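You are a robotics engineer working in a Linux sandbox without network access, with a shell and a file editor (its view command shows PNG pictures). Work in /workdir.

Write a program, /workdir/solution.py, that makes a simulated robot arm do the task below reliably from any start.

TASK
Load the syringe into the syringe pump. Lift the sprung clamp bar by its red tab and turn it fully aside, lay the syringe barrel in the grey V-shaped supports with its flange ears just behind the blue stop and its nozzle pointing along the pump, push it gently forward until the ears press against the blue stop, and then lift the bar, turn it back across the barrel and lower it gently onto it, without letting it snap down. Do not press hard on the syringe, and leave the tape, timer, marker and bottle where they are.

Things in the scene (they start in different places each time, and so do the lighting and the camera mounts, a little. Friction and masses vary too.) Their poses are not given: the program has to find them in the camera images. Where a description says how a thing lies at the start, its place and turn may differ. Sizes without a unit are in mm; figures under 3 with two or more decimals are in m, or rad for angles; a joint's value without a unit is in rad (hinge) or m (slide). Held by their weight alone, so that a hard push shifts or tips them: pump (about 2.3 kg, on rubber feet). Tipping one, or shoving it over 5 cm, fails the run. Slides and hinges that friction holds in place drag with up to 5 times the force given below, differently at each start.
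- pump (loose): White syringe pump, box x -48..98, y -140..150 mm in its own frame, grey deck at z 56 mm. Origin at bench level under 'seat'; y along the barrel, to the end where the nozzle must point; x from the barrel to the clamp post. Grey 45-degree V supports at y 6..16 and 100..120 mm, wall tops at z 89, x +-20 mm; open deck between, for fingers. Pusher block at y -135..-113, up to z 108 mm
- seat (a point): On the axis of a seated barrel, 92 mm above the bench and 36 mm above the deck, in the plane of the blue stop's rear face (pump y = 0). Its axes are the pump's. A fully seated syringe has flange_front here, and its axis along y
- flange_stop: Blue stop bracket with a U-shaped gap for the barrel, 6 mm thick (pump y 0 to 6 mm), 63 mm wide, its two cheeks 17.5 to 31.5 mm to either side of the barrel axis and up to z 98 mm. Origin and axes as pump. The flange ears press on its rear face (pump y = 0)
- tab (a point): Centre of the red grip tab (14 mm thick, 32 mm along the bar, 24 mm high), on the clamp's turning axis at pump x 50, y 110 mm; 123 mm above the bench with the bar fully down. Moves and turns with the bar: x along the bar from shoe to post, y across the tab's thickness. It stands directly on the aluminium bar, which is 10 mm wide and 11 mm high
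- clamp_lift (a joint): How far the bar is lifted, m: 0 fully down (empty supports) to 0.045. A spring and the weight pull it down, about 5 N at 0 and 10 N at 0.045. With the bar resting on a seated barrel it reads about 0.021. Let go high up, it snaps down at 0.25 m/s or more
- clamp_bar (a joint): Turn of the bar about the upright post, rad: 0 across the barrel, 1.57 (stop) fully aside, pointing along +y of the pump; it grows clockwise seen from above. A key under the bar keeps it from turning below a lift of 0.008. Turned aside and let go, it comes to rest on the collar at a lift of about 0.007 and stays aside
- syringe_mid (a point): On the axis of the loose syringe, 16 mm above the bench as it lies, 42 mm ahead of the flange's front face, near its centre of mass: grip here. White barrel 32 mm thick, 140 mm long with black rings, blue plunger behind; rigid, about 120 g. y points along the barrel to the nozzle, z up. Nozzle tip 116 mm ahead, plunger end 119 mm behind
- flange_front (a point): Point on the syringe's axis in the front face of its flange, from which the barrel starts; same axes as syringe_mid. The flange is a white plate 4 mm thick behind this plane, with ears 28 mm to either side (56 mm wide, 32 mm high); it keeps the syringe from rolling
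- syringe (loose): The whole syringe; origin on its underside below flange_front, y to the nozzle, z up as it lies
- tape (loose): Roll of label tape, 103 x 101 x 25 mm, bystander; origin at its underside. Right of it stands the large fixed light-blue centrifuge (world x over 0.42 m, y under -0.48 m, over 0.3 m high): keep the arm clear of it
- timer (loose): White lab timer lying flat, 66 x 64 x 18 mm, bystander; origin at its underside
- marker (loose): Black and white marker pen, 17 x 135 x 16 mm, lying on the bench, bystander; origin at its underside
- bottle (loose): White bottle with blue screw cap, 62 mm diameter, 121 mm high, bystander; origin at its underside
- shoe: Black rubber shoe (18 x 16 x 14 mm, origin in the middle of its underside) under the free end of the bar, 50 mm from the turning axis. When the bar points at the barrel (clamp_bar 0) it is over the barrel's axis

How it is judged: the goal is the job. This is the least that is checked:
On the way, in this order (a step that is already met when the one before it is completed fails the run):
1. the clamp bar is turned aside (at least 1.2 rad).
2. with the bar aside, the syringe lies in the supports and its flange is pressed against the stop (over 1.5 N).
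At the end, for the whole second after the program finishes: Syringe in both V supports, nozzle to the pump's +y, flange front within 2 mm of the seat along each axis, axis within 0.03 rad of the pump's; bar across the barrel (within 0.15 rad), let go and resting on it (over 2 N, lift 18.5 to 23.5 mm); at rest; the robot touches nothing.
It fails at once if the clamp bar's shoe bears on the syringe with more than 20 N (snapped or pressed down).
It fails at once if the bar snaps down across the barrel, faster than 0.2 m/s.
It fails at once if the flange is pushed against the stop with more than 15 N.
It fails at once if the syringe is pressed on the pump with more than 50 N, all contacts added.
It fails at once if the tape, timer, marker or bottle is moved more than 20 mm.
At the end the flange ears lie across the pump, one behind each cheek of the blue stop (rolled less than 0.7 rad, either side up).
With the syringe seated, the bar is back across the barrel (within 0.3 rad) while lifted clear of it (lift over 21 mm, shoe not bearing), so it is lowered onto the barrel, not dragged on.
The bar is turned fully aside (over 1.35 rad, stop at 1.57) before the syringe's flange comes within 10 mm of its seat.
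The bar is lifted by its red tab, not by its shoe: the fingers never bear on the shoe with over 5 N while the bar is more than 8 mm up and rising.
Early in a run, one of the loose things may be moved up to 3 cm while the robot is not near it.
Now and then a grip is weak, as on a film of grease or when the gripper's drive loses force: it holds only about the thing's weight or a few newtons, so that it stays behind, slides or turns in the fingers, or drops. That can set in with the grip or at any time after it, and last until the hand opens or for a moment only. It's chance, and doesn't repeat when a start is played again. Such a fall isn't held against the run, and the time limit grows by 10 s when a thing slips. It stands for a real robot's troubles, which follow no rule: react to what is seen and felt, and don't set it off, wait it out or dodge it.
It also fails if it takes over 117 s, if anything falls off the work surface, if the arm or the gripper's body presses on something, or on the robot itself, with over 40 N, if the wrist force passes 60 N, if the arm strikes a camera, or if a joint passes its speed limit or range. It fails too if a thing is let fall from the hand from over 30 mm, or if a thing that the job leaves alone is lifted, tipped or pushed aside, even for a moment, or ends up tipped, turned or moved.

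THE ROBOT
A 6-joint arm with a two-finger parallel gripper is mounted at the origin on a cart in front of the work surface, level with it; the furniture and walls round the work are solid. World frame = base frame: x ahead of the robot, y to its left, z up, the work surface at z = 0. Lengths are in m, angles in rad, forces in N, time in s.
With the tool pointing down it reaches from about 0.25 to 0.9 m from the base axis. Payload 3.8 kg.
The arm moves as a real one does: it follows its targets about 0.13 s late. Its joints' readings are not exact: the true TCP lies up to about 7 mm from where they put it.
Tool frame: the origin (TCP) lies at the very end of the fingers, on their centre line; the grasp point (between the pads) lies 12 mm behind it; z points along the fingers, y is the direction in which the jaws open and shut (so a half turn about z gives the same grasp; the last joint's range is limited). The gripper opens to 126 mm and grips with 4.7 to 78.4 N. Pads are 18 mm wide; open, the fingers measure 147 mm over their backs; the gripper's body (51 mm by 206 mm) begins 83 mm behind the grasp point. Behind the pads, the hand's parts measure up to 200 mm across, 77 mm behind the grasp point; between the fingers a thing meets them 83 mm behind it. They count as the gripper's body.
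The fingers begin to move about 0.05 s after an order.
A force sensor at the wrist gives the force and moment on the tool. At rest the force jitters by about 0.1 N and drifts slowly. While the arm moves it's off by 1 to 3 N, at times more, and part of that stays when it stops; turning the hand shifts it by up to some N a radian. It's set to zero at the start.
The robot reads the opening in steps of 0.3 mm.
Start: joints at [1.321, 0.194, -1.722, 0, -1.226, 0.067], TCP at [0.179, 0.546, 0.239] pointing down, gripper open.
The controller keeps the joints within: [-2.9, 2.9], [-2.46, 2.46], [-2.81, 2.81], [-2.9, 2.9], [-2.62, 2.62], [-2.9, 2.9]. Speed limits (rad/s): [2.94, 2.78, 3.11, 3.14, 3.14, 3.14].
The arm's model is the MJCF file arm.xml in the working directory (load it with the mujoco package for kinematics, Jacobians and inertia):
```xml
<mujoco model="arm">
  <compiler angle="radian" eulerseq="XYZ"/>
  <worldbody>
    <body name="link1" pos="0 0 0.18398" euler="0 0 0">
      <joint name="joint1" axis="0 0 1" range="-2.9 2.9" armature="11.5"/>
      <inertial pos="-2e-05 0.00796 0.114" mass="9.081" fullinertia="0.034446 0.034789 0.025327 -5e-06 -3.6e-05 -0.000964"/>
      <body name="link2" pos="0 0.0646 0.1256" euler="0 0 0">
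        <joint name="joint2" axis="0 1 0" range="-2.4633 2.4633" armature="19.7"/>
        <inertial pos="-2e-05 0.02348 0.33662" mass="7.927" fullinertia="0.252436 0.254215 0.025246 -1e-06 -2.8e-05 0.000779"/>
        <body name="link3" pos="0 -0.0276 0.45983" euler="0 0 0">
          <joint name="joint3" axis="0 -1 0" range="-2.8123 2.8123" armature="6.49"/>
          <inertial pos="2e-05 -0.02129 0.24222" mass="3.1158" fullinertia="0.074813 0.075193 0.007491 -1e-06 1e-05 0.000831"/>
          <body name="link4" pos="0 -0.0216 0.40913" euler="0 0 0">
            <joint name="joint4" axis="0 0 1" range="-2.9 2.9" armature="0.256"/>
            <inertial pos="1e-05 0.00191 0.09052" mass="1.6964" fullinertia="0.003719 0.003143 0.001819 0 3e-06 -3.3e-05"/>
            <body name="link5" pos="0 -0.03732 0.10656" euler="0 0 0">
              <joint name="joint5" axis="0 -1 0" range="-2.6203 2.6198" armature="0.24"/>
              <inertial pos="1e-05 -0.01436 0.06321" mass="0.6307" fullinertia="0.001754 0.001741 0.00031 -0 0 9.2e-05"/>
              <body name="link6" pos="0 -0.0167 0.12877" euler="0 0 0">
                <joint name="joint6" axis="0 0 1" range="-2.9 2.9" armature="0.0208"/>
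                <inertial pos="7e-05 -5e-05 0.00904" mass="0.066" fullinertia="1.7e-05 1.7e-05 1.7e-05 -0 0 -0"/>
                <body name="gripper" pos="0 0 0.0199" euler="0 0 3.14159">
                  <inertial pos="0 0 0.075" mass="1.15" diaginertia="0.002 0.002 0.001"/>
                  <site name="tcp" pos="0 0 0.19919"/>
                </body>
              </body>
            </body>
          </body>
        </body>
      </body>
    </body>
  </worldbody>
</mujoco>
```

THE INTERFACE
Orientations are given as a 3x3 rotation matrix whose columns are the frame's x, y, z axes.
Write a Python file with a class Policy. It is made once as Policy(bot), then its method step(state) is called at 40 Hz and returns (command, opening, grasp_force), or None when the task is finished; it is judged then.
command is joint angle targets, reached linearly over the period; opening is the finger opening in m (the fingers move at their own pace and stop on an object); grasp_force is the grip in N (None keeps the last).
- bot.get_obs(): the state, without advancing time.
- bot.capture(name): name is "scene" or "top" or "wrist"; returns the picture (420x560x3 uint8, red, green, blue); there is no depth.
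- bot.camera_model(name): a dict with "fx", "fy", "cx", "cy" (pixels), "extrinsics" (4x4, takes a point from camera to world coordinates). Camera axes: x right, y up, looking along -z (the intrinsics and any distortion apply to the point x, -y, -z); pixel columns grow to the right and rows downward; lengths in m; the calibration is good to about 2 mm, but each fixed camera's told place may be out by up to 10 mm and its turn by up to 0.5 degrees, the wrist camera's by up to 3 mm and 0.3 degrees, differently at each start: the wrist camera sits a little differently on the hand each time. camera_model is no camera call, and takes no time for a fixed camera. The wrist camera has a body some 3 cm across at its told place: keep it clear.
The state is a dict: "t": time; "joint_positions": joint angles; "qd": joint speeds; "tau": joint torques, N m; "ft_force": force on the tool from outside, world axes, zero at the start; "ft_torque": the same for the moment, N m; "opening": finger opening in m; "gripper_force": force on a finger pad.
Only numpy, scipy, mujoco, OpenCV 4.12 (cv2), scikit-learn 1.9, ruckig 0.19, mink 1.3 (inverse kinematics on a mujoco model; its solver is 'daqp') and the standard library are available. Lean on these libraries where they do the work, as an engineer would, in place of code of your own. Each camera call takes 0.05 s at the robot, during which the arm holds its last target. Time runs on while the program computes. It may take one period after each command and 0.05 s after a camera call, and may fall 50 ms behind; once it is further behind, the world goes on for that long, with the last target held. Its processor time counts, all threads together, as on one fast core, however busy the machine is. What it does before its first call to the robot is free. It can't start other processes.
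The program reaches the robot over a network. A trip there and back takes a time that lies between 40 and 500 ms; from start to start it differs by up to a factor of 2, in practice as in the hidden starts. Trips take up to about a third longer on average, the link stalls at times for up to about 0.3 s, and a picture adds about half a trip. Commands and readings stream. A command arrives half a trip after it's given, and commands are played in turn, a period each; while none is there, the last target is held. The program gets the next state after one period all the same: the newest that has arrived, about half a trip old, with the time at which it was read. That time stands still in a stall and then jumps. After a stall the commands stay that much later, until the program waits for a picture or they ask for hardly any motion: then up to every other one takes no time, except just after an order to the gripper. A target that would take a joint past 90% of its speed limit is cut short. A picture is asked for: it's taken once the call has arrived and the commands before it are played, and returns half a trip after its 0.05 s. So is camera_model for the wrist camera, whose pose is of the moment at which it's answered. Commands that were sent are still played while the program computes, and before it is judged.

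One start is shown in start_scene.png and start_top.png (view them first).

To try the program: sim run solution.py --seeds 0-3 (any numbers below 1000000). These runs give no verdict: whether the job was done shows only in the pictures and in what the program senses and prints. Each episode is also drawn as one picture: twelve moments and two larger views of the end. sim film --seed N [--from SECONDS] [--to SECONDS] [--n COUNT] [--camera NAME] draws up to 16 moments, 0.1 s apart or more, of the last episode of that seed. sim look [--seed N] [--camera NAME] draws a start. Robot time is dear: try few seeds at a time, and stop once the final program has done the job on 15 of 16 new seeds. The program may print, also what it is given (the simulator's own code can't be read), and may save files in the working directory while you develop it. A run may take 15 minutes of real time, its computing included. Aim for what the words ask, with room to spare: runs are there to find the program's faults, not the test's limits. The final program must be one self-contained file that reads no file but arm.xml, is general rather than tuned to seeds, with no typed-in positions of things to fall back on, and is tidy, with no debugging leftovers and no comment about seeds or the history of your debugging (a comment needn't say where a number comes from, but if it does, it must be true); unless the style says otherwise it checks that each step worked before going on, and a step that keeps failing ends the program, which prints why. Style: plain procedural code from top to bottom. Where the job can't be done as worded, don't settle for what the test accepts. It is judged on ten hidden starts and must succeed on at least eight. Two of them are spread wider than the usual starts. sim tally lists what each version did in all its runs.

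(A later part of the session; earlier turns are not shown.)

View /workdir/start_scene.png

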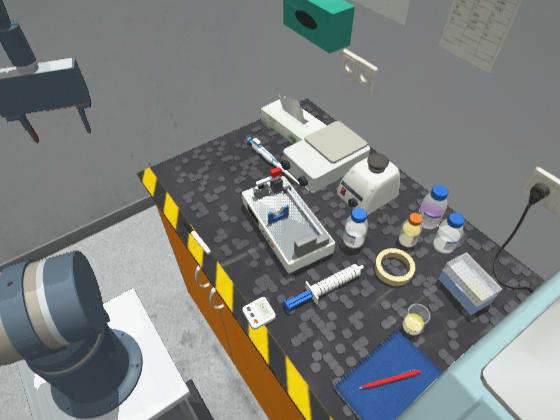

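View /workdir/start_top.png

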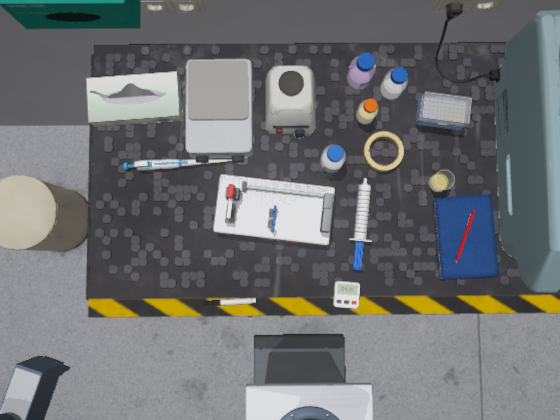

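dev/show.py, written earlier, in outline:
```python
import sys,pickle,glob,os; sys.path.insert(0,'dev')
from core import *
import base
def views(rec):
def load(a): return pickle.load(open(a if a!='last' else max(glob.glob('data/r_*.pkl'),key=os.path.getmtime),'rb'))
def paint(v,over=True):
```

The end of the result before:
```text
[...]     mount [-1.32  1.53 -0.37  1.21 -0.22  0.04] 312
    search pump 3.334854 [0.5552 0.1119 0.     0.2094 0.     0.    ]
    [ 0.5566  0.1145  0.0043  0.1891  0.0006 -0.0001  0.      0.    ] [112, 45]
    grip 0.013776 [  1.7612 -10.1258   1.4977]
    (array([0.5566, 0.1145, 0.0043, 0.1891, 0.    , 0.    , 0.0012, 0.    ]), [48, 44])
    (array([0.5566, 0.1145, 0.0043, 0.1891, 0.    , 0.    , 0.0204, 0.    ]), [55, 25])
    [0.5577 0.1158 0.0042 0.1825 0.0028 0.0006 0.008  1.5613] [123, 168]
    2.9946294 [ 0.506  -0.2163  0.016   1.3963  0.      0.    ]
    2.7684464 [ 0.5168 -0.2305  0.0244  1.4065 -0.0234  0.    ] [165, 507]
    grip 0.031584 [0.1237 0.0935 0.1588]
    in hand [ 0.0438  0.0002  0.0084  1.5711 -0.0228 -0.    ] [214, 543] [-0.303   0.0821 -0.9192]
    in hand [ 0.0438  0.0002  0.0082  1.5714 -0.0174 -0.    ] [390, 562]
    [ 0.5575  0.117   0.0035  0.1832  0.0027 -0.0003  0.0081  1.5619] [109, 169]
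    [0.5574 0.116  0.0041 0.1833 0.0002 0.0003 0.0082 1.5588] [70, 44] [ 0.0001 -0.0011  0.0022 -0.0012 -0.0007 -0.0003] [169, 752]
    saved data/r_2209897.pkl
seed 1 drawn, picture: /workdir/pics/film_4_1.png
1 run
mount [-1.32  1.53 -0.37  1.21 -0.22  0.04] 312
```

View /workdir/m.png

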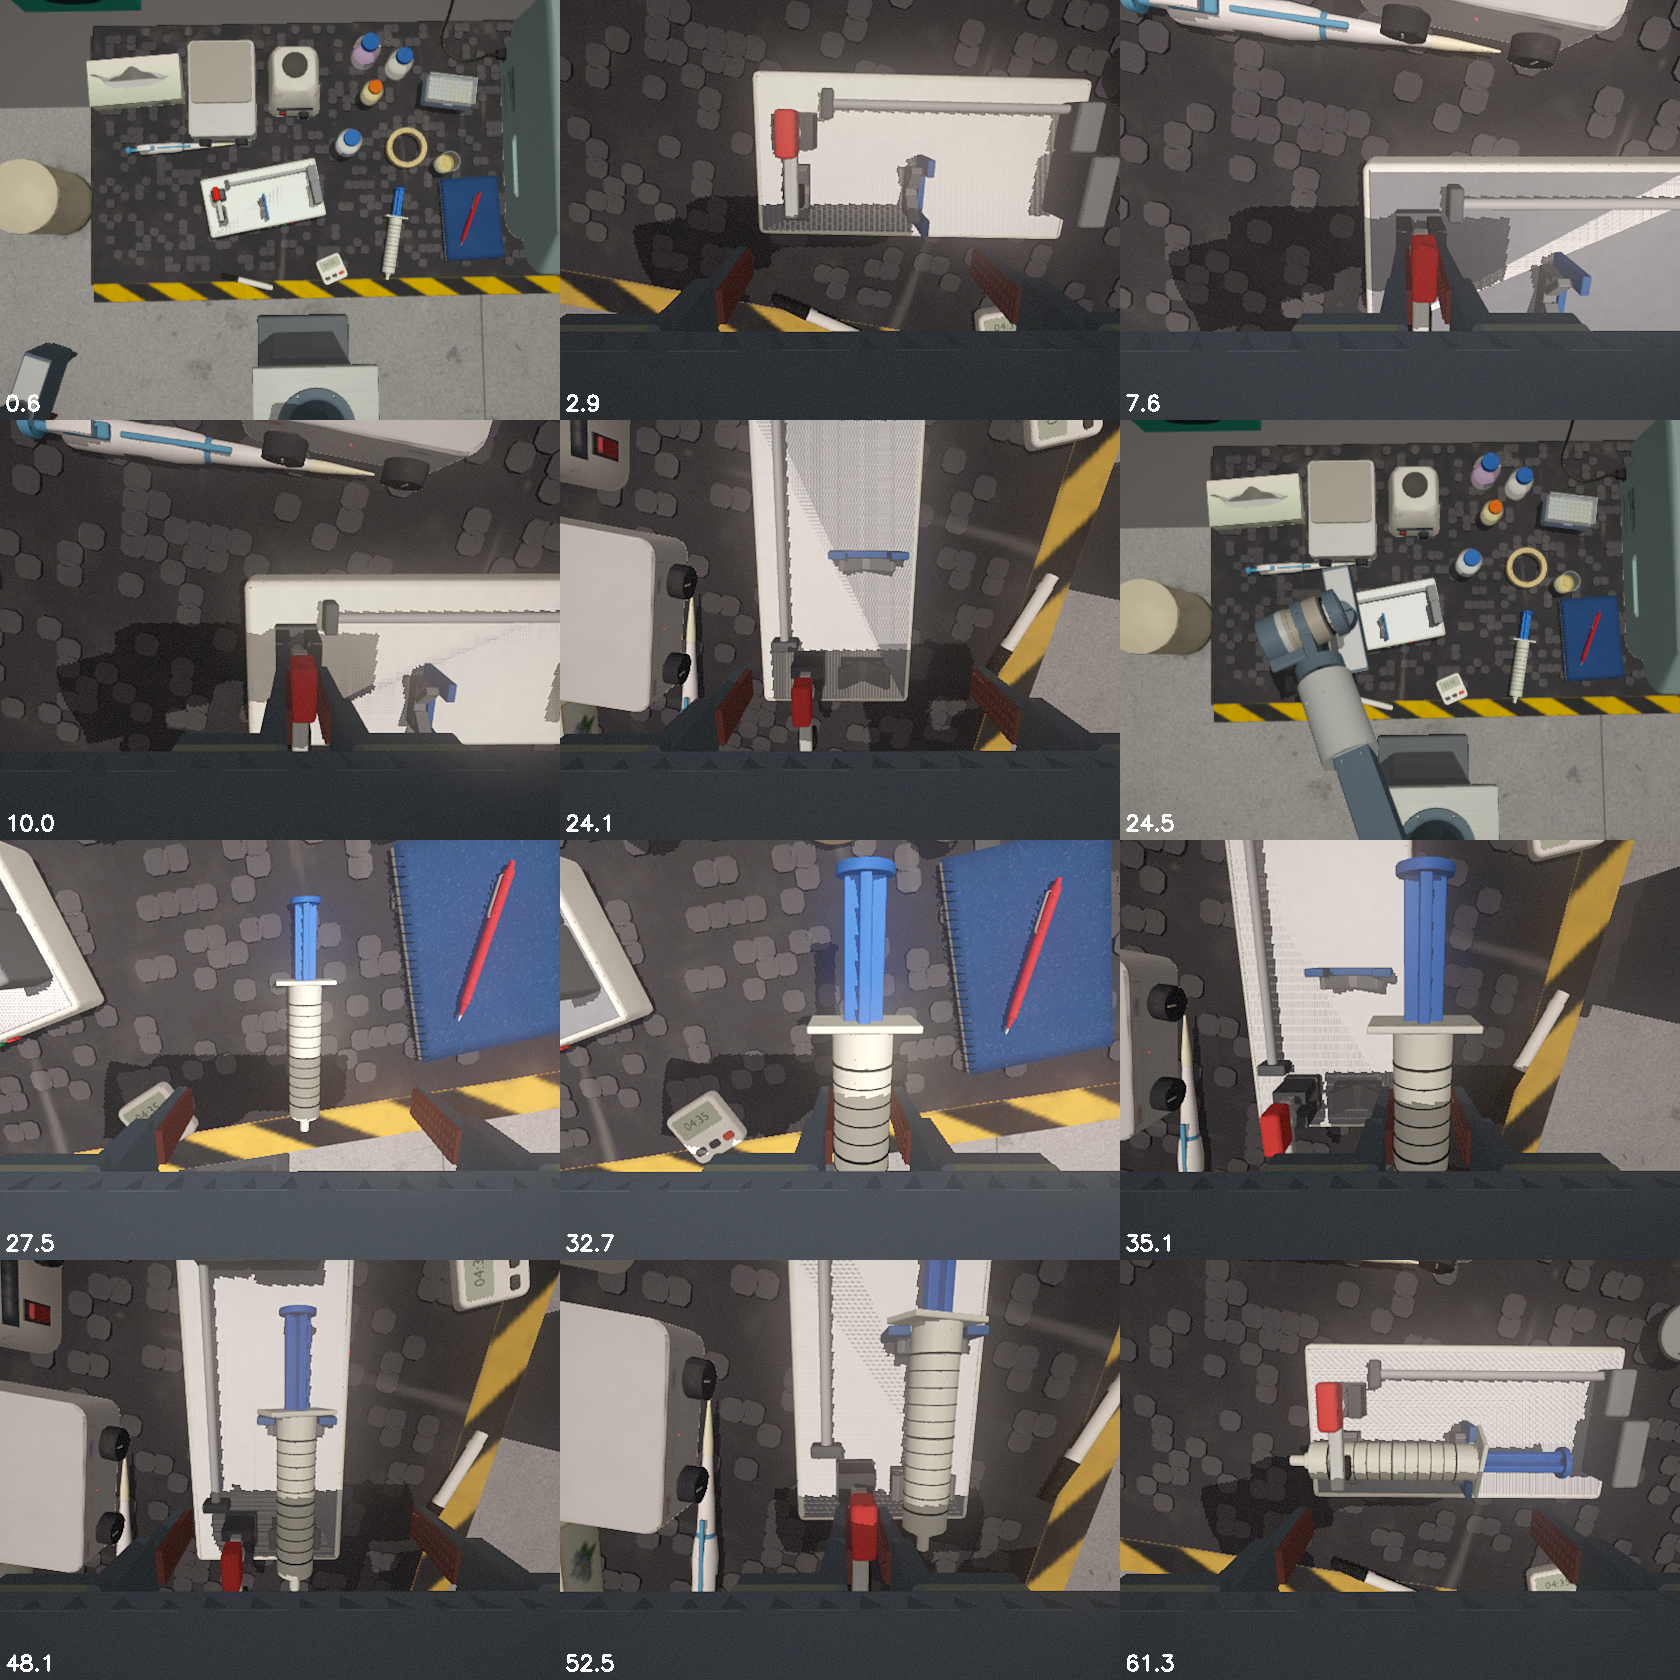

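```bash
cd /workdir; cat > dev/tr.py <<'E'
import sys; sys.path.insert(0,'dev')
from show import *
np.set_printoptions(precision=1,suppress=True,linewidth=200,floatmode='fixed',sign=' ')
rec=load(sys.argv[1]); t0,t1,k=float(sys.argv[2]),float(sys.argv[3]),int(sys.argv[4]); yaw=float(sys.argv[5]) if len(sys.argv)>5 else 0
R=place(yaw=yaw)[:3,:3]; L=[l for l in rec['log'] if t0<=l[2]['t']<=t1]; o=None
for i in range(0,len(L)-k,k):
    n,c,s=L[i]; T=base.fk(c[0]); M=base.fk(s['joint_positions'])
    if o is None: o=T[:3,3].copy()
    F=np.mean([l[2]['ft_force'] for l in L[i:i+k]],0); Q=np.mean([l[2]['ft_torque'] for l in L[i:i+k]],0)
    print('%.2f'%s['t'],'cmd',(T[:3,3]-o)@R*1000,'meas',(M[:3,3]-o)@R*1000,'yaw %.3f'%(np.arctan2(M[1,0],M[0,0])-yaw),'F',F@R,'Mz %.2f'%Q[2],'o %.1f g %.1f'%(s['opening']*1000,s['gripper_force']),' '.join(n[-2:]))
E
python dev/tr.py last 4.8 22.5 8 0.185; echo; python dev/tr.py last 37.5 46 6 0.185;  echo; python dev/tr.py last 50 59.5 8 0.185
```

```text
4.81 cmd [ 0.0  0.0  0.0] meas [-0.3 -0.1 -0.5] yaw 0.004 F [-0.3  0.4  0.2] Mz 0.00 o 33.9 g 0.0 job:453 hold:361
5.01 cmd [ 0.0  0.0  0.0] meas [-0.2 -0.0 -0.5] yaw 0.004 F [-0.4  0.3  0.2] Mz 0.00 o 33.9 g 0.0 job:453 hold:361
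5.21 cmd [ 0.0  0.0  0.0] meas [-0.2 -0.0 -0.5] yaw 0.004 F [-0.4  0.3  0.2] Mz 0.00 o 33.9 g 0.0 wait_until:370 hold:361
5.41 cmd [ 0.0  0.0  0.0] meas [-0.2 -0.0 -0.5] yaw 0.004 F [-0.3 -3.7  0.8] Mz -0.01 o 32.3 g 0.0 wait_until:370 hold:361
5.60 cmd [ 0.0  0.0  0.0] meas [-0.2 -0.2 -0.5] yaw 0.004 F [-0.4 -9.9  1.6] Mz -0.04 o 13.8 g 30.0 job:455 hold:361
5.80 cmd [ 0.0  0.0  0.0] meas [-0.2 -0.2 -0.5] yaw 0.004 F [ -0.4 -10.0   1.6] Mz -0.04 o 13.8 g 30.0 job:455 hold:361
6.00 cmd [ 0.0  0.0  0.0] meas [-0.2 -0.2 -0.5] yaw 0.004 F [ -0.5 -10.0   1.7] Mz -0.04 o 13.8 g 30.0 job:455 hold:361
6.20 cmd [ 0.0  0.0  0.0] meas [-0.2 -0.2 -0.5] yaw 0.004 F [-0.4 -9.9  1.6] Mz -0.04 o 13.8 g 30.0 job:455 hold:361
6.40 cmd [ 0.0  0.0  0.0] meas [-0.2 -0.2 -0.5] yaw 0.004 F [ -0.4 -10.0   1.7] Mz -0.04 o 13.8 g 30.0 job:455 hold:361
6.60 cmd [ 0.0  0.0  0.0] meas [-0.2 -0.2 -0.5] yaw 0.004 F [-0.5 -9.9  1.7] Mz -0.04 o 13.8 g 30.0 job:455 hold:361
6.80 cmd [ 0.0  0.0  0.0] meas [-0.2 -0.2 -0.5] yaw 0.004 F [-0.5 -9.9  1.7] Mz -0.04 o 13.8 g 30.0 wrist_view:406 hold:361
7.01 cmd [ 0.0  0.0  0.0] meas [-0.2 -0.2 -0.5] yaw 0.004 F [ -0.5 -10.0   1.7] Mz -0.04 o 13.8 g 30.0 wrist_view:406 hold:361
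7.63 cmd [ 0.0  0.0  0.2] meas [-0.2 -0.2 -0.5] yaw 0.004 F [-0.5 -9.9  1.6] Mz -0.04 o 13.8 g 30.0 move:399 command:354
7.83 cmd [-0.0 -0.0  5.7] meas [-0.2 -0.2 -0.5] yaw 0.004 F [ -0.5 -10.0   1.7] Mz -0.04 o 13.8 g 30.0 move:399 command:354
8.03 cmd [-0.0 -0.0 11.7] meas [-0.2 -0.2 -0.5] yaw 0.004 F [-0.1 -9.8  1.3] Mz -0.04 o 13.8 g 30.0 move:399 command:354
8.22 cmd [-0.0 -0.0 16.9] meas [-0.5 -0.2 -0.4] yaw 0.004 F [ 3.7 -2.2 -6.3] Mz 0.04 o 13.8 g 30.0 move:399 command:354
8.43 cmd [ 0.0 -0.0 17.0] meas [-1.6 -0.4  3.4] yaw 0.004 F [ 4.5  1.0 -7.5] Mz 0.08 o 13.8 g 30.0 job:458 hold:361
8.62 cmd [ 0.0 -0.0 17.0] meas [-1.6 -0.4  9.4] yaw 0.004 F [ 2.9  0.5 -7.7] Mz 0.08 o 13.8 g 30.0 job:458 hold:361
8.83 cmd [ 0.0 -0.0 17.0] meas [-1.4 -0.3 14.0] yaw 0.004 F [-0.3 -0.4 -7.5] Mz 0.08 o 13.8 g 30.0 job:458 hold:361
9.03 cmd [ 0.0 -0.0 17.0] meas [-1.2 -0.3 15.7] yaw 0.004 F [-2.1 -1.1 -7.5] Mz 0.07 o 13.8 g 30.0 job:458 hold:361
9.23 cmd [ 0.0 -0.0 17.0] meas [-1.1 -0.3 16.3] yaw 0.004 F [-3.4 -1.4 -7.4] Mz 0.07 o 13.8 g 30.0 wrist_view:406 hold:361
9.43 cmd [ 0.0 -0.0 17.0] meas [-1.0 -0.2 16.6] yaw 0.004 F [-4.3 -1.7 -7.5] Mz 0.08 o 13.8 g 30.0 wrist_view:406 hold:361
10.06 cmd [  0.7   0.0  17.0] meas [-1.0 -0.2 17.0] yaw 0.004 F [-5.1 -1.9 -7.3] Mz 0.08 o 13.8 g 30.0 move:399 command:354
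10.26 cmd [  1.0   0.0  17.0] meas [-0.9 -0.2 17.0] yaw 0.004 F [-5.2 -2.0 -7.5] Mz 0.07 o 13.8 g 30.0 job:461 hold:361
10.46 cmd [  1.0   0.0  17.0] meas [-0.4 -0.1 17.6] yaw 0.004 F [-5.2 -2.1 -7.5] Mz -0.07 o 13.8 g 30.0 job:461 hold:361
10.65 cmd [  1.0   0.0  17.0] meas [  0.1   0.1  18.1] yaw 0.004 F [-5.3 -2.1 -7.5] Mz -0.07 o 13.8 g 30.0 job:461 hold:361
10.85 cmd [  1.0   0.0  17.0] meas [  0.2   0.1  18.1] yaw 0.004 F [-5.3 -2.1 -7.4] Mz -0.08 o 13.8 g 30.0 job:461 hold:361
11.06 cmd [  1.0   0.0  17.0] meas [  0.1   0.1  18.1] yaw 0.004 F [-5.3 -2.1 -7.4] Mz -0.07 o 13.8 g 30.0 job:461 hold:361
11.26 cmd [  1.0   0.0  17.0] meas [  0.1   0.1  18.1] yaw 0.004 F [-5.2 -2.1 -7.5] Mz -0.08 o 13.8 g 30.0 job:461 hold:361
11.45 cmd [  1.0   0.0  17.0] meas [  0.1   0.1  18.1] yaw 0.004 F [-5.2 -2.1 -7.4] Mz -0.07 o 13.8 g 30.0 job:461 hold:361
11.65 cmd [  1.0   0.0  17.0] meas [  0.1   0.1  18.1] yaw 0.004 F [-5.2 -2.1 -7.5] Mz -0.08 o 13.8 g 30.0 move:399 command:354
11.85 cmd [-0.9 -0.0 17.0] meas [  0.1   0.1  18.1] yaw 0.004 F [-5.3 -2.1 -7.5] Mz -0.08 o 13.8 g 30.0 move:399 command:354
12.05 cmd [-1.0 -0.0 17.0] meas [  0.1   0.1  18.1] yaw 0.004 F [-5.4 -2.2 -7.5] Mz -0.08 o 13.8 g 30.0 job:461 hold:361
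12.26 cmd [-1.0 -0.0 17.0] meas [  0.3   0.1  18.7] yaw 0.003 F [-5.4 -2.2 -7.5] Mz -0.08 o 13.8 g 30.0 job:461 hold:361
12.46 cmd [-1.0 -0.0 17.0] meas [  0.4   0.2  19.3] yaw 0.003 F [-5.6 -2.3 -7.4] Mz -0.08 o 13.8 g 30.0 job:461 hold:361
12.65 cmd [-1.0 -0.0 17.0] meas [  0.5   0.1  19.3] yaw 0.003 F [-5.5 -2.2 -7.3] Mz -0.08 o 13.8 g 30.0 job:461 hold:361
12.85 cmd [-1.0 -0.0 17.0] meas [  0.4   0.1  19.3] yaw 0.003 F [-5.5 -2.2 -7.3] Mz -0.08 o 13.8 g 30.0 job:461 hold:361
13.05 cmd [-1.0 -0.0 17.0] meas [  0.4   0.1  19.3] yaw 0.003 F [-5.6 -2.2 -7.3] Mz -0.08 o 13.8 g 30.0 job:461 hold:361
13.25 cmd [-1.0 -0.0 17.0] meas [  0.5   0.2  19.3] yaw 0.003 F [-5.6 -2.2 -7.3] Mz -0.07 o 13.8 g 30.0 job:461 hold:361
13.45 cmd [-0.8 -0.0 17.0] meas [  0.5   0.1  19.3] yaw 0.003 F [-5.5 -2.3 -7.3] Mz -0.08 o 13.8 g 30.0 move:399 command:354
13.65 cmd [  0.0   0.0  17.0] meas [  0.5   0.2  19.3] yaw 0.003 F [-5.6 -2.2 -7.4] Mz -0.08 o 13.8 g 30.0 job:461 hold:361
13.86 cmd [  0.0   0.0  17.0] meas [  0.5   0.1  19.3] yaw 0.003 F [-5.5 -2.2 -7.4] Mz -0.08 o 13.8 g 30.0 job:461 hold:361
14.05 cmd [  0.0   0.0  17.0] meas [  0.5   0.2  19.3] yaw 0.003 F [-5.5 -2.2 -7.4] Mz -0.07 o 13.8 g 30.0 job:461 hold:361
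14.26 cmd [  0.0   0.0  17.0] meas [  0.4   0.2  19.3] yaw 0.003 F [-5.5 -2.3 -7.4] Mz -0.08 o 13.8 g 30.0 job:461 hold:361
14.45 cmd [  0.0   0.0  17.0] meas [  0.5   0.1  19.3] yaw 0.003 F [-5.6 -2.2 -7.4] Mz -0.08 o 13.8 g 30.0 job:461 hold:361
14.65 cmd [  0.0   0.0  17.0] meas [  0.5   0.1  19.3] yaw 0.003 F [-5.6 -2.3 -7.4] Mz -0.08 o 13.8 g 30.0 job:461 hold:361
14.85 cmd [  0.0   0.0  17.0] meas [  0.5   0.2  19.3] yaw 0.003 F [-5.5 -2.2 -7.4] Mz -0.08 o 13.8 g 30.0 job:461 hold:361
15.05 cmd [  0.0   0.0  17.0] meas [  0.4   0.2  19.3] yaw 0.003 F [-5.5 -2.2 -7.4] Mz -0.08 o 13.8 g 30.0 job:461 hold:361
15.26 cmd [ 0.0 -0.0 17.0] meas [  0.5   0.2  19.3] yaw 0.003 F [-5.5 -2.2 -7.4] Mz -0.08 o 13.8 g 30.0 move:399 command:354
15.46 cmd [  0.0   0.0  17.0] meas [  0.5   0.2  19.3] yaw 0.003 F [-5.7 -2.3 -7.6] Mz 0.02 o 13.8 g 30.0 move:399 command:354
15.66 cmd [ 0.0 -0.0 17.0] meas [  0.5   0.2  19.3] yaw -0.031 F [-5.7 -1.0 -8.3] Mz 0.08 o 13.8 g 30.0 move:399 command:354
15.85 cmd [  0.0   0.0  17.0] meas [  0.5   0.2  19.3] yaw -0.166 F [-5.5  0.8 -7.6] Mz 0.08 o 13.8 g 30.0 move:399 command:354
16.06 cmd [ 0.0 -0.0 17.0] meas [  0.6   0.2  19.4] yaw -0.350 F [-4.6  2.8 -7.9] Mz 0.07 o 13.8 g 30.0 move:399 command:354
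16.26 cmd [ 0.0 -0.0 17.0] meas [  0.6   0.3  19.4] yaw -0.530 F [-3.2  5.2 -7.7] Mz 0.07 o 13.8 g 30.1 move:399 command:354
16.46 cmd [  0.0   0.0  17.0] meas [  0.6   0.3  19.4] yaw -0.710 F [-2.5  6.7 -8.1] Mz 0.07 o 13.8 g 30.1 move:399 command:354
16.65 cmd [  0.0   0.0  17.0] meas [  0.7   0.3  19.4] yaw -0.882 F [-1.1  7.9 -7.7] Mz 0.07 o 13.8 g 30.1 move:399 command:354
16.85 cmd [ 0.0 -0.0 17.0] meas [  0.7   0.4  19.5] yaw -1.062 F [ 0.6  7.4 -7.6] Mz 0.07 o 13.8 g 30.1 move:399 command:354
17.05 cmd [  0.0   0.0  17.0] meas [  0.8   0.4  19.5] yaw -1.242 F [ 2.2  7.9 -8.0] Mz 0.07 o 13.8 g 30.1 move:399 command:354
17.25 cmd [  0.0   0.0  17.0] meas [  0.9   0.4  19.6] yaw -1.421 F [ 2.9  6.2 -8.2] Mz 0.06 o 13.8 g 30.1 job:462 hold:361
17.45 cmd [  0.0   0.0  17.0] meas [  0.9   0.3  19.5] yaw -1.542 F [ 3.4  6.1 -7.8] Mz 0.06 o 13.8 g 30.1 job:462 hold:361
17.65 cmd [  0.0   0.0  17.0] meas [  0.9   0.3  19.5] yaw -1.564 F [ 3.4  6.1 -7.8] Mz 0.06 o 13.8 g 30.1 job:462 hold:361
17.85 cmd [  0.0   0.0  17.0] meas [  0.9   0.3  19.6] yaw -1.566 F [ 3.5  6.2 -7.7] Mz 0.06 o 13.8 g 30.1 job:462 hold:361
18.06 cmd [-0.0 -0.0 16.8] meas [  0.9   0.3  19.5] yaw -1.566 F [ 3.5  6.2 -7.8] Mz 0.06 o 13.8 g 30.1 move:399 command:354
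18.26 cmd [-0.0 -0.0 13.0] meas [  0.9   0.3  19.5] yaw -1.566 F [ 3.5  6.2 -7.7] Mz 0.06 o 13.8 g 30.1 move:399 command:354
18.45 cmd [  0.0   0.0  10.0] meas [  0.9   0.3  19.5] yaw -1.566 F [ 1.3  5.7 -7.5] Mz 0.05 o 13.8 g 30.1 move:399 command:354
18.65 cmd [-0.0  0.0  9.7] meas [  1.4   0.5  19.4] yaw -1.566 F [-5.1  1.0 -6.5] Mz -0.04 o 13.8 g 30.0 move:399 command:354
18.86 cmd [ 0.0 -0.0  9.3] meas [  2.2   0.6  15.6] yaw -1.566 F [-0.9  0.6 -6.0] Mz -0.08 o 13.8 g 30.0 move:399 command:354
19.05 cmd [ 0.0 -0.0  8.9] meas [  2.0   0.5  11.8] yaw -1.566 F [ 2.8  1.6 -6.2] Mz -0.08 o 13.8 g 30.0 move:399 command:354
19.25 cmd [ 0.0 -0.0  8.5] meas [  1.7   0.5  10.4] yaw -1.566 F [ 5.3  2.2 -6.2] Mz -0.07 o 13.8 g 30.0 move:399 command:354
19.45 cmd [ 0.0  0.0  8.1] meas [ 1.7  0.5  9.8] yaw -1.566 F [ 5.3  2.1 -6.2] Mz -0.07 o 13.8 g 30.0 move:399 command:354
19.65 cmd [ 0.0  0.0  7.7] meas [ 1.7  0.5  9.5] yaw -1.566 F [ 5.1  2.1 -6.1] Mz -0.07 o 13.8 g 30.0 move:399 command:354
19.86 cmd [ 0.0  0.0  7.3] meas [ 1.7  0.5  9.1] yaw -1.566 F [ 5.1  2.2 -6.2] Mz -0.07 o 13.8 g 30.0 move:399 command:354
20.05 cmd [ 0.0  0.0  6.9] meas [ 1.7  0.5  8.7] yaw -1.566 F [ 5.0  2.3 -6.1] Mz -0.07 o 13.8 g 30.0 move:399 command:354
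20.26 cmd [ 0.0  0.0  6.5] meas [ 1.7  0.5  8.3] yaw -1.566 F [ 5.0  2.3 -6.2] Mz -0.07 o 13.8 g 30.0 move:399 command:354
20.45 cmd [ 0.0 -0.0  6.1] meas [ 1.7  0.5  7.9] yaw -1.566 F [ 5.1  2.2 -6.2] Mz -0.07 o 13.8 g 30.0 move:399 command:354
20.65 cmd [ 0.0  0.0  6.0] meas [ 1.7  0.5  7.5] yaw -1.566 F [ 5.0  2.0 -5.9] Mz -0.07 o 13.8 g 30.0 job:464 hold:361
20.85 cmd [ 0.0  0.0  6.0] meas [ 1.7  0.5  7.1] yaw -1.566 F [ 5.0  2.0 -6.0] Mz -0.07 o 13.8 g 30.0 job:464 hold:361
21.05 cmd [ 0.0  0.0  6.0] meas [ 1.8  0.5  7.0] yaw -1.566 F [ 5.1  2.1 -6.0] Mz -0.07 o 13.8 g 30.0 job:464 hold:361
21.26 cmd [ 0.0  0.0  6.0] meas [ 1.8  0.5  7.0] yaw -1.566 F [ 5.0  2.1 -5.9] Mz -0.07 o 13.8 g 30.0 job:464 hold:361
21.45 cmd [ 0.0  0.0  6.0] meas [ 1.7  0.5  7.0] yaw -1.566 F [ 5.0  2.1 -5.9] Mz -0.07 o 13.8 g 30.0 job:464 hold:361
21.65 cmd [ 0.0  0.0  6.0] meas [ 1.7  0.5  7.0] yaw -1.566 F [ 5.0  1.9 -5.9] Mz -0.06 o 13.8 g 30.0 wait_until:370 hold:361
21.86 cmd [ 0.0  0.0  6.0] meas [ 1.7  0.5  7.0] yaw -1.566 F [ 0.2  0.7 -0.9] Mz -0.02 o 13.8 g 20.0 wait_until:370 hold:361
22.05 cmd [-0.0 -0.0  6.2] meas [ 1.0  0.3  6.5] yaw -1.566 F [-0.5  0.7  0.0] Mz -0.01 o 32.9 g 0.0 move:399 command:354
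22.26 cmd [-0.0 -0.0 23.7] meas [ 0.7  0.2  6.3] yaw -1.566 F [-0.5  0.8  0.0] Mz -0.01 o 33.9 g 0.0 move:399 command:354

37.51 cmd [ 0.0  0.0  0.0] meas [-0.1 -0.0  0.5] yaw -1.573 F [-0.9  1.0  6.2] Mz -0.14 o 31.6 g 25.0 move:399 command:354
37.66 cmd [-0.0 -0.0 -0.5] meas [-0.0 -0.0  0.4] yaw -1.573 F [-2.0 -0.0  4.4] Mz -0.01 o 31.9 g 4.7 move:399 command:354
37.81 cmd [-0.0  0.0 -0.9] meas [-0.1 -0.0  0.4] yaw -1.573 F [-2.7 -0.1  4.9] Mz -0.01 o 31.9 g 4.7 move:399 command:354
37.96 cmd [ 0.0  0.0 -1.4] meas [-0.0 -0.0  0.4] yaw -1.573 F [-4.0 -0.1  8.5] Mz -0.00 o 31.9 g 4.7 move:399 command:354
38.11 cmd [ 0.0  0.0 -1.8] meas [-0.0 -0.0  0.2] yaw -1.573 F [-4.5  0.0  9.8] Mz -0.01 o 31.9 g 4.7 move:399 command:354
38.26 cmd [ 0.0  0.0 -2.3] meas [ 0.0 -0.0  0.1] yaw -1.573 F [-4.7  0.2  9.8] Mz -0.01 o 31.9 g 4.7 move:399 command:354
38.41 cmd [-0.0  0.0 -2.7] meas [-0.0 -0.0 -0.3] yaw -1.573 F [-4.4  0.8  9.7] Mz -0.02 o 31.9 g 4.7 move:399 command:354
38.56 cmd [-0.0 -0.0 -3.2] meas [-0.0 -0.0 -1.1] yaw -1.573 F [-4.4  0.9  9.8] Mz -0.02 o 31.9 g 4.7 move:399 command:354
38.71 cmd [ 0.0  0.0 -3.6] meas [-0.0 -0.0 -1.5] yaw -1.573 F [-4.5  0.9 10.0] Mz -0.02 o 31.9 g 4.7 move:399 command:354
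38.86 cmd [ 0.0  0.0 -4.1] meas [-0.0 -0.0 -2.0] yaw -1.573 F [-4.5  0.9  9.8] Mz -0.02 o 31.9 g 4.7 move:399 command:354
39.01 cmd [-0.0  0.0 -4.5] meas [-0.0 -0.0 -2.4] yaw -1.573 F [-4.6  1.1  9.9] Mz -0.02 o 31.9 g 4.7 move:399 command:354
39.16 cmd [ 0.0  0.0 -5.0] meas [-0.0 -0.0 -2.9] yaw -1.573 F [-4.6  1.2 10.0] Mz -0.02 o 31.9 g 4.7 move:399 command:354
39.31 cmd [ 0.0  0.0 -5.4] meas [-0.0 -0.0 -3.3] yaw -1.573 F [-4.6  1.2  9.8] Mz -0.02 o 31.9 g 4.7 move:399 command:354
39.46 cmd [-0.0  0.0 -5.8] meas [-0.0 -0.0 -3.8] yaw -1.573 F [-4.7  1.1  9.9] Mz -0.02 o 31.9 g 4.7 move:399 command:354
39.62 cmd [-0.0  0.0 -6.3] meas [-0.0 -0.0 -4.2] yaw -1.573 F [-4.6  1.1  9.9] Mz -0.02 o 31.9 g 4.7 move:399 command:354
39.76 cmd [-0.0  0.0 -6.7] meas [-0.0  0.0 -4.7] yaw -1.573 F [-4.8  1.2  9.9] Mz -0.02 o 31.9 g 4.7 move:399 command:354
39.92 cmd [-0.0 -0.0 -7.2] meas [-0.0 -0.0 -5.2] yaw -1.573 F [-4.9  1.1  9.7] Mz -0.02 o 31.9 g 4.7 move:399 command:354
40.06 cmd [ 0.0  0.0 -7.5] meas [-0.0  0.0 -5.6] yaw -1.573 F [-4.9  1.1  9.8] Mz -0.03 o 31.9 g 4.7 move:399 command:354
40.22 cmd [ 0.0  0.0 -7.5] meas [-0.0 -0.0 -6.0] yaw -1.573 F [-4.9  1.2  9.9] Mz -0.03 o 31.9 g 4.7 job:485 hold:361
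40.36 cmd [ 0.0  0.0 -7.5] meas [-0.0 -0.0 -6.5] yaw -1.573 F [-4.9  1.2 10.0] Mz -0.03 o 31.9 g 4.7 job:485 hold:361
40.51 cmd [ 0.0  0.0 -7.5] meas [-0.0 -0.0 -6.7] yaw -1.573 F [-5.0  1.2 10.2] Mz -0.03 o 31.9 g 4.7 job:485 hold:361
40.66 cmd [ 0.0  0.0 -7.5] meas [-0.0 -0.0 -6.7] yaw -1.573 F [-5.0  1.2 10.3] Mz -0.04 o 31.9 g 4.7 job:485 hold:361
40.82 cmd [ 0.0  0.0 -7.5] meas [-0.0 -0.0 -6.7] yaw -1.573 F [-5.0  1.2 10.3] Mz -0.03 o 31.9 g 4.7 job:485 hold:361
40.96 cmd [ 0.0  0.0 -7.5] meas [-0.0 -0.0 -6.7] yaw -1.573 F [-5.0  1.3 10.2] Mz -0.03 o 31.9 g 4.7 job:485 hold:361
41.11 cmd [ 0.0  0.1 -7.5] meas [-0.0 -0.0 -6.7] yaw -1.573 F [-5.0  1.2 10.2] Mz -0.03 o 31.9 g 4.7 move:399 command:354
41.27 cmd [ 0.0  0.6 -7.5] meas [-0.0 -0.0 -6.7] yaw -1.573 F [-5.0  1.2 10.3] Mz -0.02 o 31.9 g 4.7 move:399 command:354
41.41 cmd [ 0.0  1.0 -7.5] meas [-0.0 -0.0 -6.7] yaw -1.573 F [-5.0  1.2 10.3] Mz -0.03 o 31.9 g 4.7 move:399 command:354
41.56 cmd [ 0.0  1.5 -7.5] meas [-0.0  0.0 -6.7] yaw -1.573 F [-5.0  1.3 10.2] Mz -0.02 o 31.9 g 4.7 move:399 command:354
41.71 cmd [ 0.0  1.9 -7.5] meas [-0.0 -0.0 -6.7] yaw -1.573 F [-5.0  1.2 10.3] Mz -0.03 o 31.9 g 4.7 move:399 command:354
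41.86 cmd [ 0.0  2.4 -7.5] meas [-0.0 -0.0 -6.7] yaw -1.573 F [-5.0  1.2 10.3] Mz -0.03 o 31.9 g 4.7 move:399 command:354
42.01 cmd [ 0.0  2.8 -7.5] meas [-0.0 -0.0 -6.7] yaw -1.573 F [-5.0  1.3 10.3] Mz -0.03 o 31.9 g 4.7 move:399 command:354
42.17 cmd [ 0.0  3.3 -7.5] meas [ 0.0 -0.0 -6.7] yaw -1.573 F [-5.0  1.2 10.3] Mz -0.00 o 31.9 g 4.7 move:399 command:354
42.32 cmd [ 0.0  3.8 -7.5] meas [ 0.0 -0.0 -6.7] yaw -1.574 F [-4.8  1.0  9.9] Mz 0.01 o 31.9 g 4.7 move:399 command:354
42.46 cmd [ 0.0  4.2 -7.5] meas [-0.0  0.0 -6.7] yaw -1.574 F [-4.9  0.9  9.7] Mz 0.03 o 31.9 g 4.7 move:399 command:354
42.62 cmd [ 0.0  4.7 -7.5] meas [-0.0 -0.0 -6.7] yaw -1.575 F [-4.8  0.8  9.3] Mz 0.03 o 31.9 g 4.7 move:399 command:354
42.77 cmd [ 0.0  5.1 -7.5] meas [-0.0 -0.0 -6.7] yaw -1.576 F [-4.7  0.4  9.0] Mz 0.05 o 31.9 g 4.7 move:399 command:354
42.92 cmd [ 0.0  5.6 -7.5] meas [-0.0 -0.0 -6.7] yaw -1.577 F [-4.7  0.2  8.7] Mz 0.06 o 31.9 g 4.7 move:399 command:354
43.06 cmd [ 0.0  6.0 -7.5] meas [-0.0 -0.0 -6.7] yaw -1.577 F [-4.6 -0.1  8.5] Mz 0.07 o 31.9 g 4.7 move:399 command:354
43.21 cmd [ 0.0  6.5 -7.5] meas [-0.0  0.1 -6.7] yaw -1.578 F [-3.4 -2.0  7.4] Mz 0.06 o 31.9 g 4.7 move:399 command:354
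43.36 cmd [ 0.0  7.0 -7.5] meas [-0.1  0.6 -6.8] yaw -1.578 F [-3.1 -1.7  9.3] Mz 0.02 o 31.9 g 4.7 move:399 command:354
43.51 cmd [ 0.0  7.4 -7.5] meas [-0.1  0.8 -7.2] yaw -1.577 F [-2.2 -2.7  9.1] Mz 0.03 o 31.9 g 4.7 move:399 command:354
43.67 cmd [ 0.0  7.9 -7.5] meas [-0.1  1.1 -7.2] yaw -1.577 F [-1.4 -3.1  8.9] Mz 0.04 o 31.9 g 4.7 move:399 command:354
43.82 cmd [ 0.0  8.3 -7.5] meas [-0.1  1.5 -7.2] yaw -1.577 F [-1.3 -3.2  9.0] Mz 0.04 o 31.9 g 4.7 move:399 command:354
43.97 cmd [ 0.0  8.8 -7.5] meas [-0.0  2.0 -7.3] yaw -1.577 F [-1.7 -3.2  9.1] Mz 0.05 o 31.9 g 4.7 move:399 command:354
44.12 cmd [ 0.0  9.2 -7.5] meas [-0.1  2.5 -7.3] yaw -1.577 F [-0.8 -3.3  9.2] Mz 0.04 o 31.9 g 4.7 move:399 command:354
44.27 cmd [ 0.0  9.7 -7.5] meas [-0.1  2.9 -7.3] yaw -1.577 F [-0.9 -3.1  8.9] Mz 0.01 o 31.9 g 4.7 move:399 command:354
44.42 cmd [ 0.0 10.2 -7.5] meas [-0.0  3.4 -7.4] yaw -1.577 F [-0.9 -3.2  9.3] Mz 0.02 o 31.9 g 4.7 move:399 command:354
44.57 cmd [ 0.0 10.6 -7.5] meas [-0.1  3.8 -7.4] yaw -1.577 F [ 0.2 -3.4  8.9] Mz 0.00 o 31.9 g 4.7 move:399 command:354
44.71 cmd [ 0.0 11.0 -7.5] meas [-0.1  4.2 -7.4] yaw -1.577 F [-0.1 -3.2  8.4] Mz -0.01 o 31.9 g 4.7 move:399 command:354
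44.87 cmd [ 0.0 11.0 -7.5] meas [-0.1  4.7 -7.5] yaw -1.577 F [ 0.1 -3.6  8.9] Mz -0.00 o 31.9 g 4.7 job:486 hold:361
45.01 cmd [ 0.0 11.0 -7.5] meas [-0.1  5.1 -7.5] yaw -1.577 F [ 1.0 -3.2  8.4] Mz -0.03 o 31.9 g 4.7 job:486 hold:361
45.17 cmd [ 0.0 11.0 -7.5] meas [-0.1  5.4 -7.6] yaw -1.577 F [ 1.3 -3.5  8.5] Mz -0.04 o 31.9 g 4.7 job:486 hold:361
45.31 cmd [ 0.0 11.0 -7.5] meas [-0.1  5.4 -7.6] yaw -1.577 F [ 1.3 -3.5  8.5] Mz -0.03 o 31.9 g 4.7 job:486 hold:361
45.46 cmd [ 0.0 11.0 -7.5] meas [-0.1  5.4 -7.6] yaw -1.577 F [ 1.3 -3.5  8.5] Mz -0.04 o 31.9 g 4.7 job:486 hold:361
45.61 cmd [ 0.0 11.0 -7.5] meas [-0.1  5.4 -7.6] yaw -1.577 F [ 1.3 -3.6  8.5] Mz -0.03 o 31.9 g 4.7 job:486 hold:361
45.76 cmd [ 0.0 11.0 -7.5] meas [-0.1  5.4 -7.6] yaw -1.577 F [ 1.3 -3.6  8.5] Mz -0.04 o 31.9 g 4.7 wait_until:370 hold:361

50.01 cmd [ 0.0  0.0  0.0] meas [-0.5  0.6 -0.5] yaw -1.571 F [-0.7  0.9  0.4] Mz -0.02 o 33.9 g 0.0 job:494 hold:361
50.20 cmd [ 0.0  0.0  0.0] meas [-0.3  0.7 -0.5] yaw -1.571 F [-0.8  0.8  0.5] Mz -0.02 o 33.9 g 0.0 job:494 hold:361
50.40 cmd [ 0.0  0.0  0.0] meas [-0.3  0.7 -0.5] yaw -1.571 F [-0.8  0.9  0.6] Mz -0.02 o 33.9 g 0.0 wait_until:370 hold:361
50.60 cmd [ 0.0  0.0  0.0] meas [-0.3  0.7 -0.5] yaw -1.571 F [ 0.2  0.1  0.1] Mz 0.02 o 30.2 g 0.0 wait_until:370 hold:361
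50.81 cmd [-0.0 -0.0  1.9] meas [ 0.2  0.8 -0.5] yaw -1.571 F [ 0.4 -0.5  0.3] Mz 0.05 o 13.8 g 29.9 move:399 command:354
51.01 cmd [-0.0 -0.0  7.9] meas [ 0.3  0.6 -0.5] yaw -1.571 F [-0.1  4.7  0.5] Mz 0.06 o 13.8 g 29.9 move:399 command:354
51.21 cmd [-0.0 -0.0 13.9] meas [ 0.3  0.5 -0.5] yaw -1.571 F [ 2.4  5.7 -4.6] Mz 0.06 o 13.8 g 29.9 move:399 command:354
51.41 cmd [-0.0 -0.0 19.9] meas [-1.0 -0.1  2.6] yaw -1.572 F [ 3.8  4.7 -7.5] Mz 0.07 o 13.8 g 30.0 move:399 command:354
51.61 cmd [-0.0  0.0 22.0] meas [-1.8 -0.4  8.2] yaw -1.572 F [ 3.4  5.0 -8.2] Mz 0.07 o 13.8 g 30.0 wrist_view:406 hold:361
51.81 cmd [-0.0  0.0 22.0] meas [-1.9 -0.4 14.0] yaw -1.572 F [ 2.7  4.7 -8.0] Mz 0.07 o 13.8 g 30.0 wrist_view:406 hold:361
52.00 cmd [-0.0  0.0 22.0] meas [-1.8 -0.4 17.1] yaw -1.572 F [-2.6  3.0 -8.4] Mz 0.05 o 13.8 g 30.0 wrist_view:406 hold:361
52.62 cmd [-0.0 -0.0 22.0] meas [-1.3 -0.2 21.4] yaw -1.572 F [-4.7  1.7 -8.4] Mz 0.03 o 13.8 g 30.0 move:399 command:354
52.83 cmd [-0.0 -0.0 22.0] meas [-1.0 -0.2 21.7] yaw -1.572 F [-5.0  1.0 -8.3] Mz -0.07 o 13.8 g 29.9 move:399 command:354
53.03 cmd [-0.0  0.0 22.0] meas [-1.0 -0.2 21.8] yaw -1.526 F [-5.5  0.8 -8.4] Mz -0.11 o 13.8 g 29.9 move:399 command:354
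53.23 cmd [-0.0 -0.0 22.0] meas [-1.0 -0.2 21.8] yaw -1.375 F [-5.8 -0.4 -8.0] Mz -0.11 o 13.8 g 30.0 move:399 command:354
53.42 cmd [-0.0 -0.0 22.0] meas [-1.0 -0.2 21.8] yaw -1.205 F [-5.5 -1.2 -8.1] Mz -0.11 o 13.8 g 30.0 move:399 command:354
53.62 cmd [-0.0 -0.0 22.0] meas [-1.0 -0.2 21.8] yaw -1.025 F [-5.4 -2.5 -8.3] Mz -0.10 o 13.8 g 29.9 move:399 command:354
53.83 cmd [-0.0 -0.0 22.0] meas [-0.9 -0.3 21.8] yaw -0.845 F [-4.6 -4.0 -8.3] Mz -0.10 o 13.8 g 29.9 move:399 command:354
54.02 cmd [-0.0 -0.0 22.0] meas [-1.0 -0.3 21.8] yaw -0.665 F [-5.6 -2.7 -8.2] Mz -0.10 o 13.8 g 29.9 move:399 command:354
54.23 cmd [  0.0   0.0  22.0] meas [-0.8 -0.7 21.8] yaw -0.485 F [-4.8 -3.2 -8.0] Mz -0.10 o 13.8 g 29.9 move:399 command:354
54.43 cmd [-0.0 -0.0 22.0] meas [-0.8 -0.8 21.8] yaw -0.298 F [-4.3 -4.8 -8.1] Mz -0.09 o 13.8 g 30.0 move:399 command:354
54.62 cmd [ 0.0 -0.0 22.0] meas [-0.8 -1.0 21.8] yaw -0.129 F [-3.9 -5.9 -8.5] Mz -0.08 o 13.8 g 30.0 job:497 hold:361
54.83 cmd [ 0.0 -0.0 22.0] meas [-0.8 -1.1 21.8] yaw -0.022 F [-3.3 -5.6 -8.4] Mz -0.08 o 13.8 g 30.0 job:497 hold:361
55.02 cmd [ 0.0 -0.0 22.0] meas [-0.8 -1.1 21.8] yaw -0.006 F [-3.3 -5.5 -8.4] Mz -0.07 o 13.8 g 30.0 job:497 hold:361
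55.23 cmd [ 0.0 -0.0 22.0] meas [-0.8 -1.1 21.8] yaw -0.005 F [-3.2 -5.4 -8.4] Mz -0.08 o 13.8 g 30.0 job:497 hold:361
55.42 cmd [-0.0 -0.0 21.5] meas [-0.8 -1.1 21.8] yaw -0.005 F [-3.2 -5.4 -8.4] Mz -0.08 o 13.8 g 30.0 move:399 command:354
55.63 cmd [-0.0 -0.0 17.5] meas [-0.8 -1.1 21.8] yaw -0.005 F [-3.2 -5.4 -8.5] Mz -0.08 o 13.8 g 30.0 move:399 command:354
55.83 cmd [-0.0 -0.0 16.8] meas [-0.7 -1.1 21.8] yaw -0.005 F [-3.2 -5.5 -8.4] Mz -0.07 o 13.8 g 30.0 move:399 command:354
56.02 cmd [-0.0 -0.0 16.4] meas [-0.8 -1.1 21.8] yaw -0.005 F [-3.5 -5.5 -8.4] Mz -0.08 o 13.8 g 30.0 move:399 command:354
56.23 cmd [-0.0 -0.0 16.0] meas [-0.5 -1.0 21.8] yaw -0.005 F [-4.3 -3.6 -8.2] Mz -0.10 o 13.8 g 30.0 move:399 command:354
56.42 cmd [-0.0  0.0 15.6] meas [-0.4 -0.9 21.8] yaw -0.005 F [-4.4 -3.5 -8.1] Mz -0.10 o 13.8 g 30.0 move:399 command:354
56.63 cmd [-0.0 -0.0 15.2] meas [-0.4 -0.9 21.8] yaw -0.005 F [-5.0 -2.8 -8.2] Mz -0.14 o 13.8 g 30.0 move:399 command:354
56.83 cmd [-0.0  0.0 14.8] meas [ 0.1 -0.8 21.8] yaw -0.005 F [-5.1 -2.5 -8.1] Mz -0.16 o 13.8 g 30.0 move:399 command:354
57.02 cmd [ 0.0 -0.0 14.4] meas [ 0.1 -0.8 21.8] yaw -0.005 F [-5.2 -2.4 -8.3] Mz -0.18 o 13.8 g 30.0 move:399 command:354
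57.23 cmd [  0.0   0.0  14.0] meas [ 0.5 -0.6 21.8] yaw -0.005 F [-5.3 -2.3 -8.2] Mz -0.21 o 13.8 g 30.0 move:399 command:354
57.43 cmd [-0.0  0.0 13.6] meas [ 0.5 -0.7 21.8] yaw -0.005 F [-5.5 -2.3 -8.3] Mz -0.22 o 13.8 g 30.0 move:399 command:354
57.62 cmd [ 0.0 -0.0 13.2] meas [ 1.0 -0.6 21.8] yaw -0.005 F [-5.4 -2.2 -8.1] Mz -0.27 o 13.8 g 30.0 move:399 command:354
57.83 cmd [ 0.0 -0.0 13.2] meas [ 1.0 -0.5 21.8] yaw -0.005 F [-5.4 -2.2 -8.1] Mz -0.27 o 13.8 g 30.0 job:499 hold:361
58.03 cmd [ 0.0 -0.0 13.2] meas [ 1.0 -0.5 21.8] yaw -0.005 F [-5.6 -2.3 -8.1] Mz -0.30 o 13.8 g 30.0 job:499 hold:361
58.23 cmd [ 0.0 -0.0 13.2] meas [ 1.4 -0.4 21.8] yaw -0.005 F [-5.5 -2.2 -8.0] Mz -0.32 o 13.8 g 30.1 job:499 hold:361
58.43 cmd [ 0.0 -0.0 13.2] meas [ 1.4 -0.4 21.8] yaw -0.005 F [-5.5 -2.2 -8.0] Mz -0.32 o 13.8 g 30.1 job:499 hold:361
58.62 cmd [ 0.0 -0.0 13.2] meas [ 1.4 -0.4 21.8] yaw -0.005 F [-5.4 -2.2 -8.0] Mz -0.32 o 13.8 g 30.1 job:499 hold:361
58.83 cmd [ 0.0 -0.0 13.2] meas [ 1.4 -0.4 21.8] yaw -0.005 F [-5.4 -2.1 -8.0] Mz -0.29 o 13.8 g 30.1 wait_until:370 hold:361
59.02 cmd [ 0.0 -0.0 13.2] meas [ 1.8 -0.3 22.0] yaw -0.005 F [-0.6 -0.1  0.1] Mz -0.00 o 14.8 g 0.0 wait_until:370 hold:361
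59.23 cmd [-0.0 -0.0 13.8] meas [  3.9   0.2  20.5] yaw -0.004 F [-0.5  0.3  0.3] Mz 0.00 o 33.3 g 0.0 move:399 command:354
```

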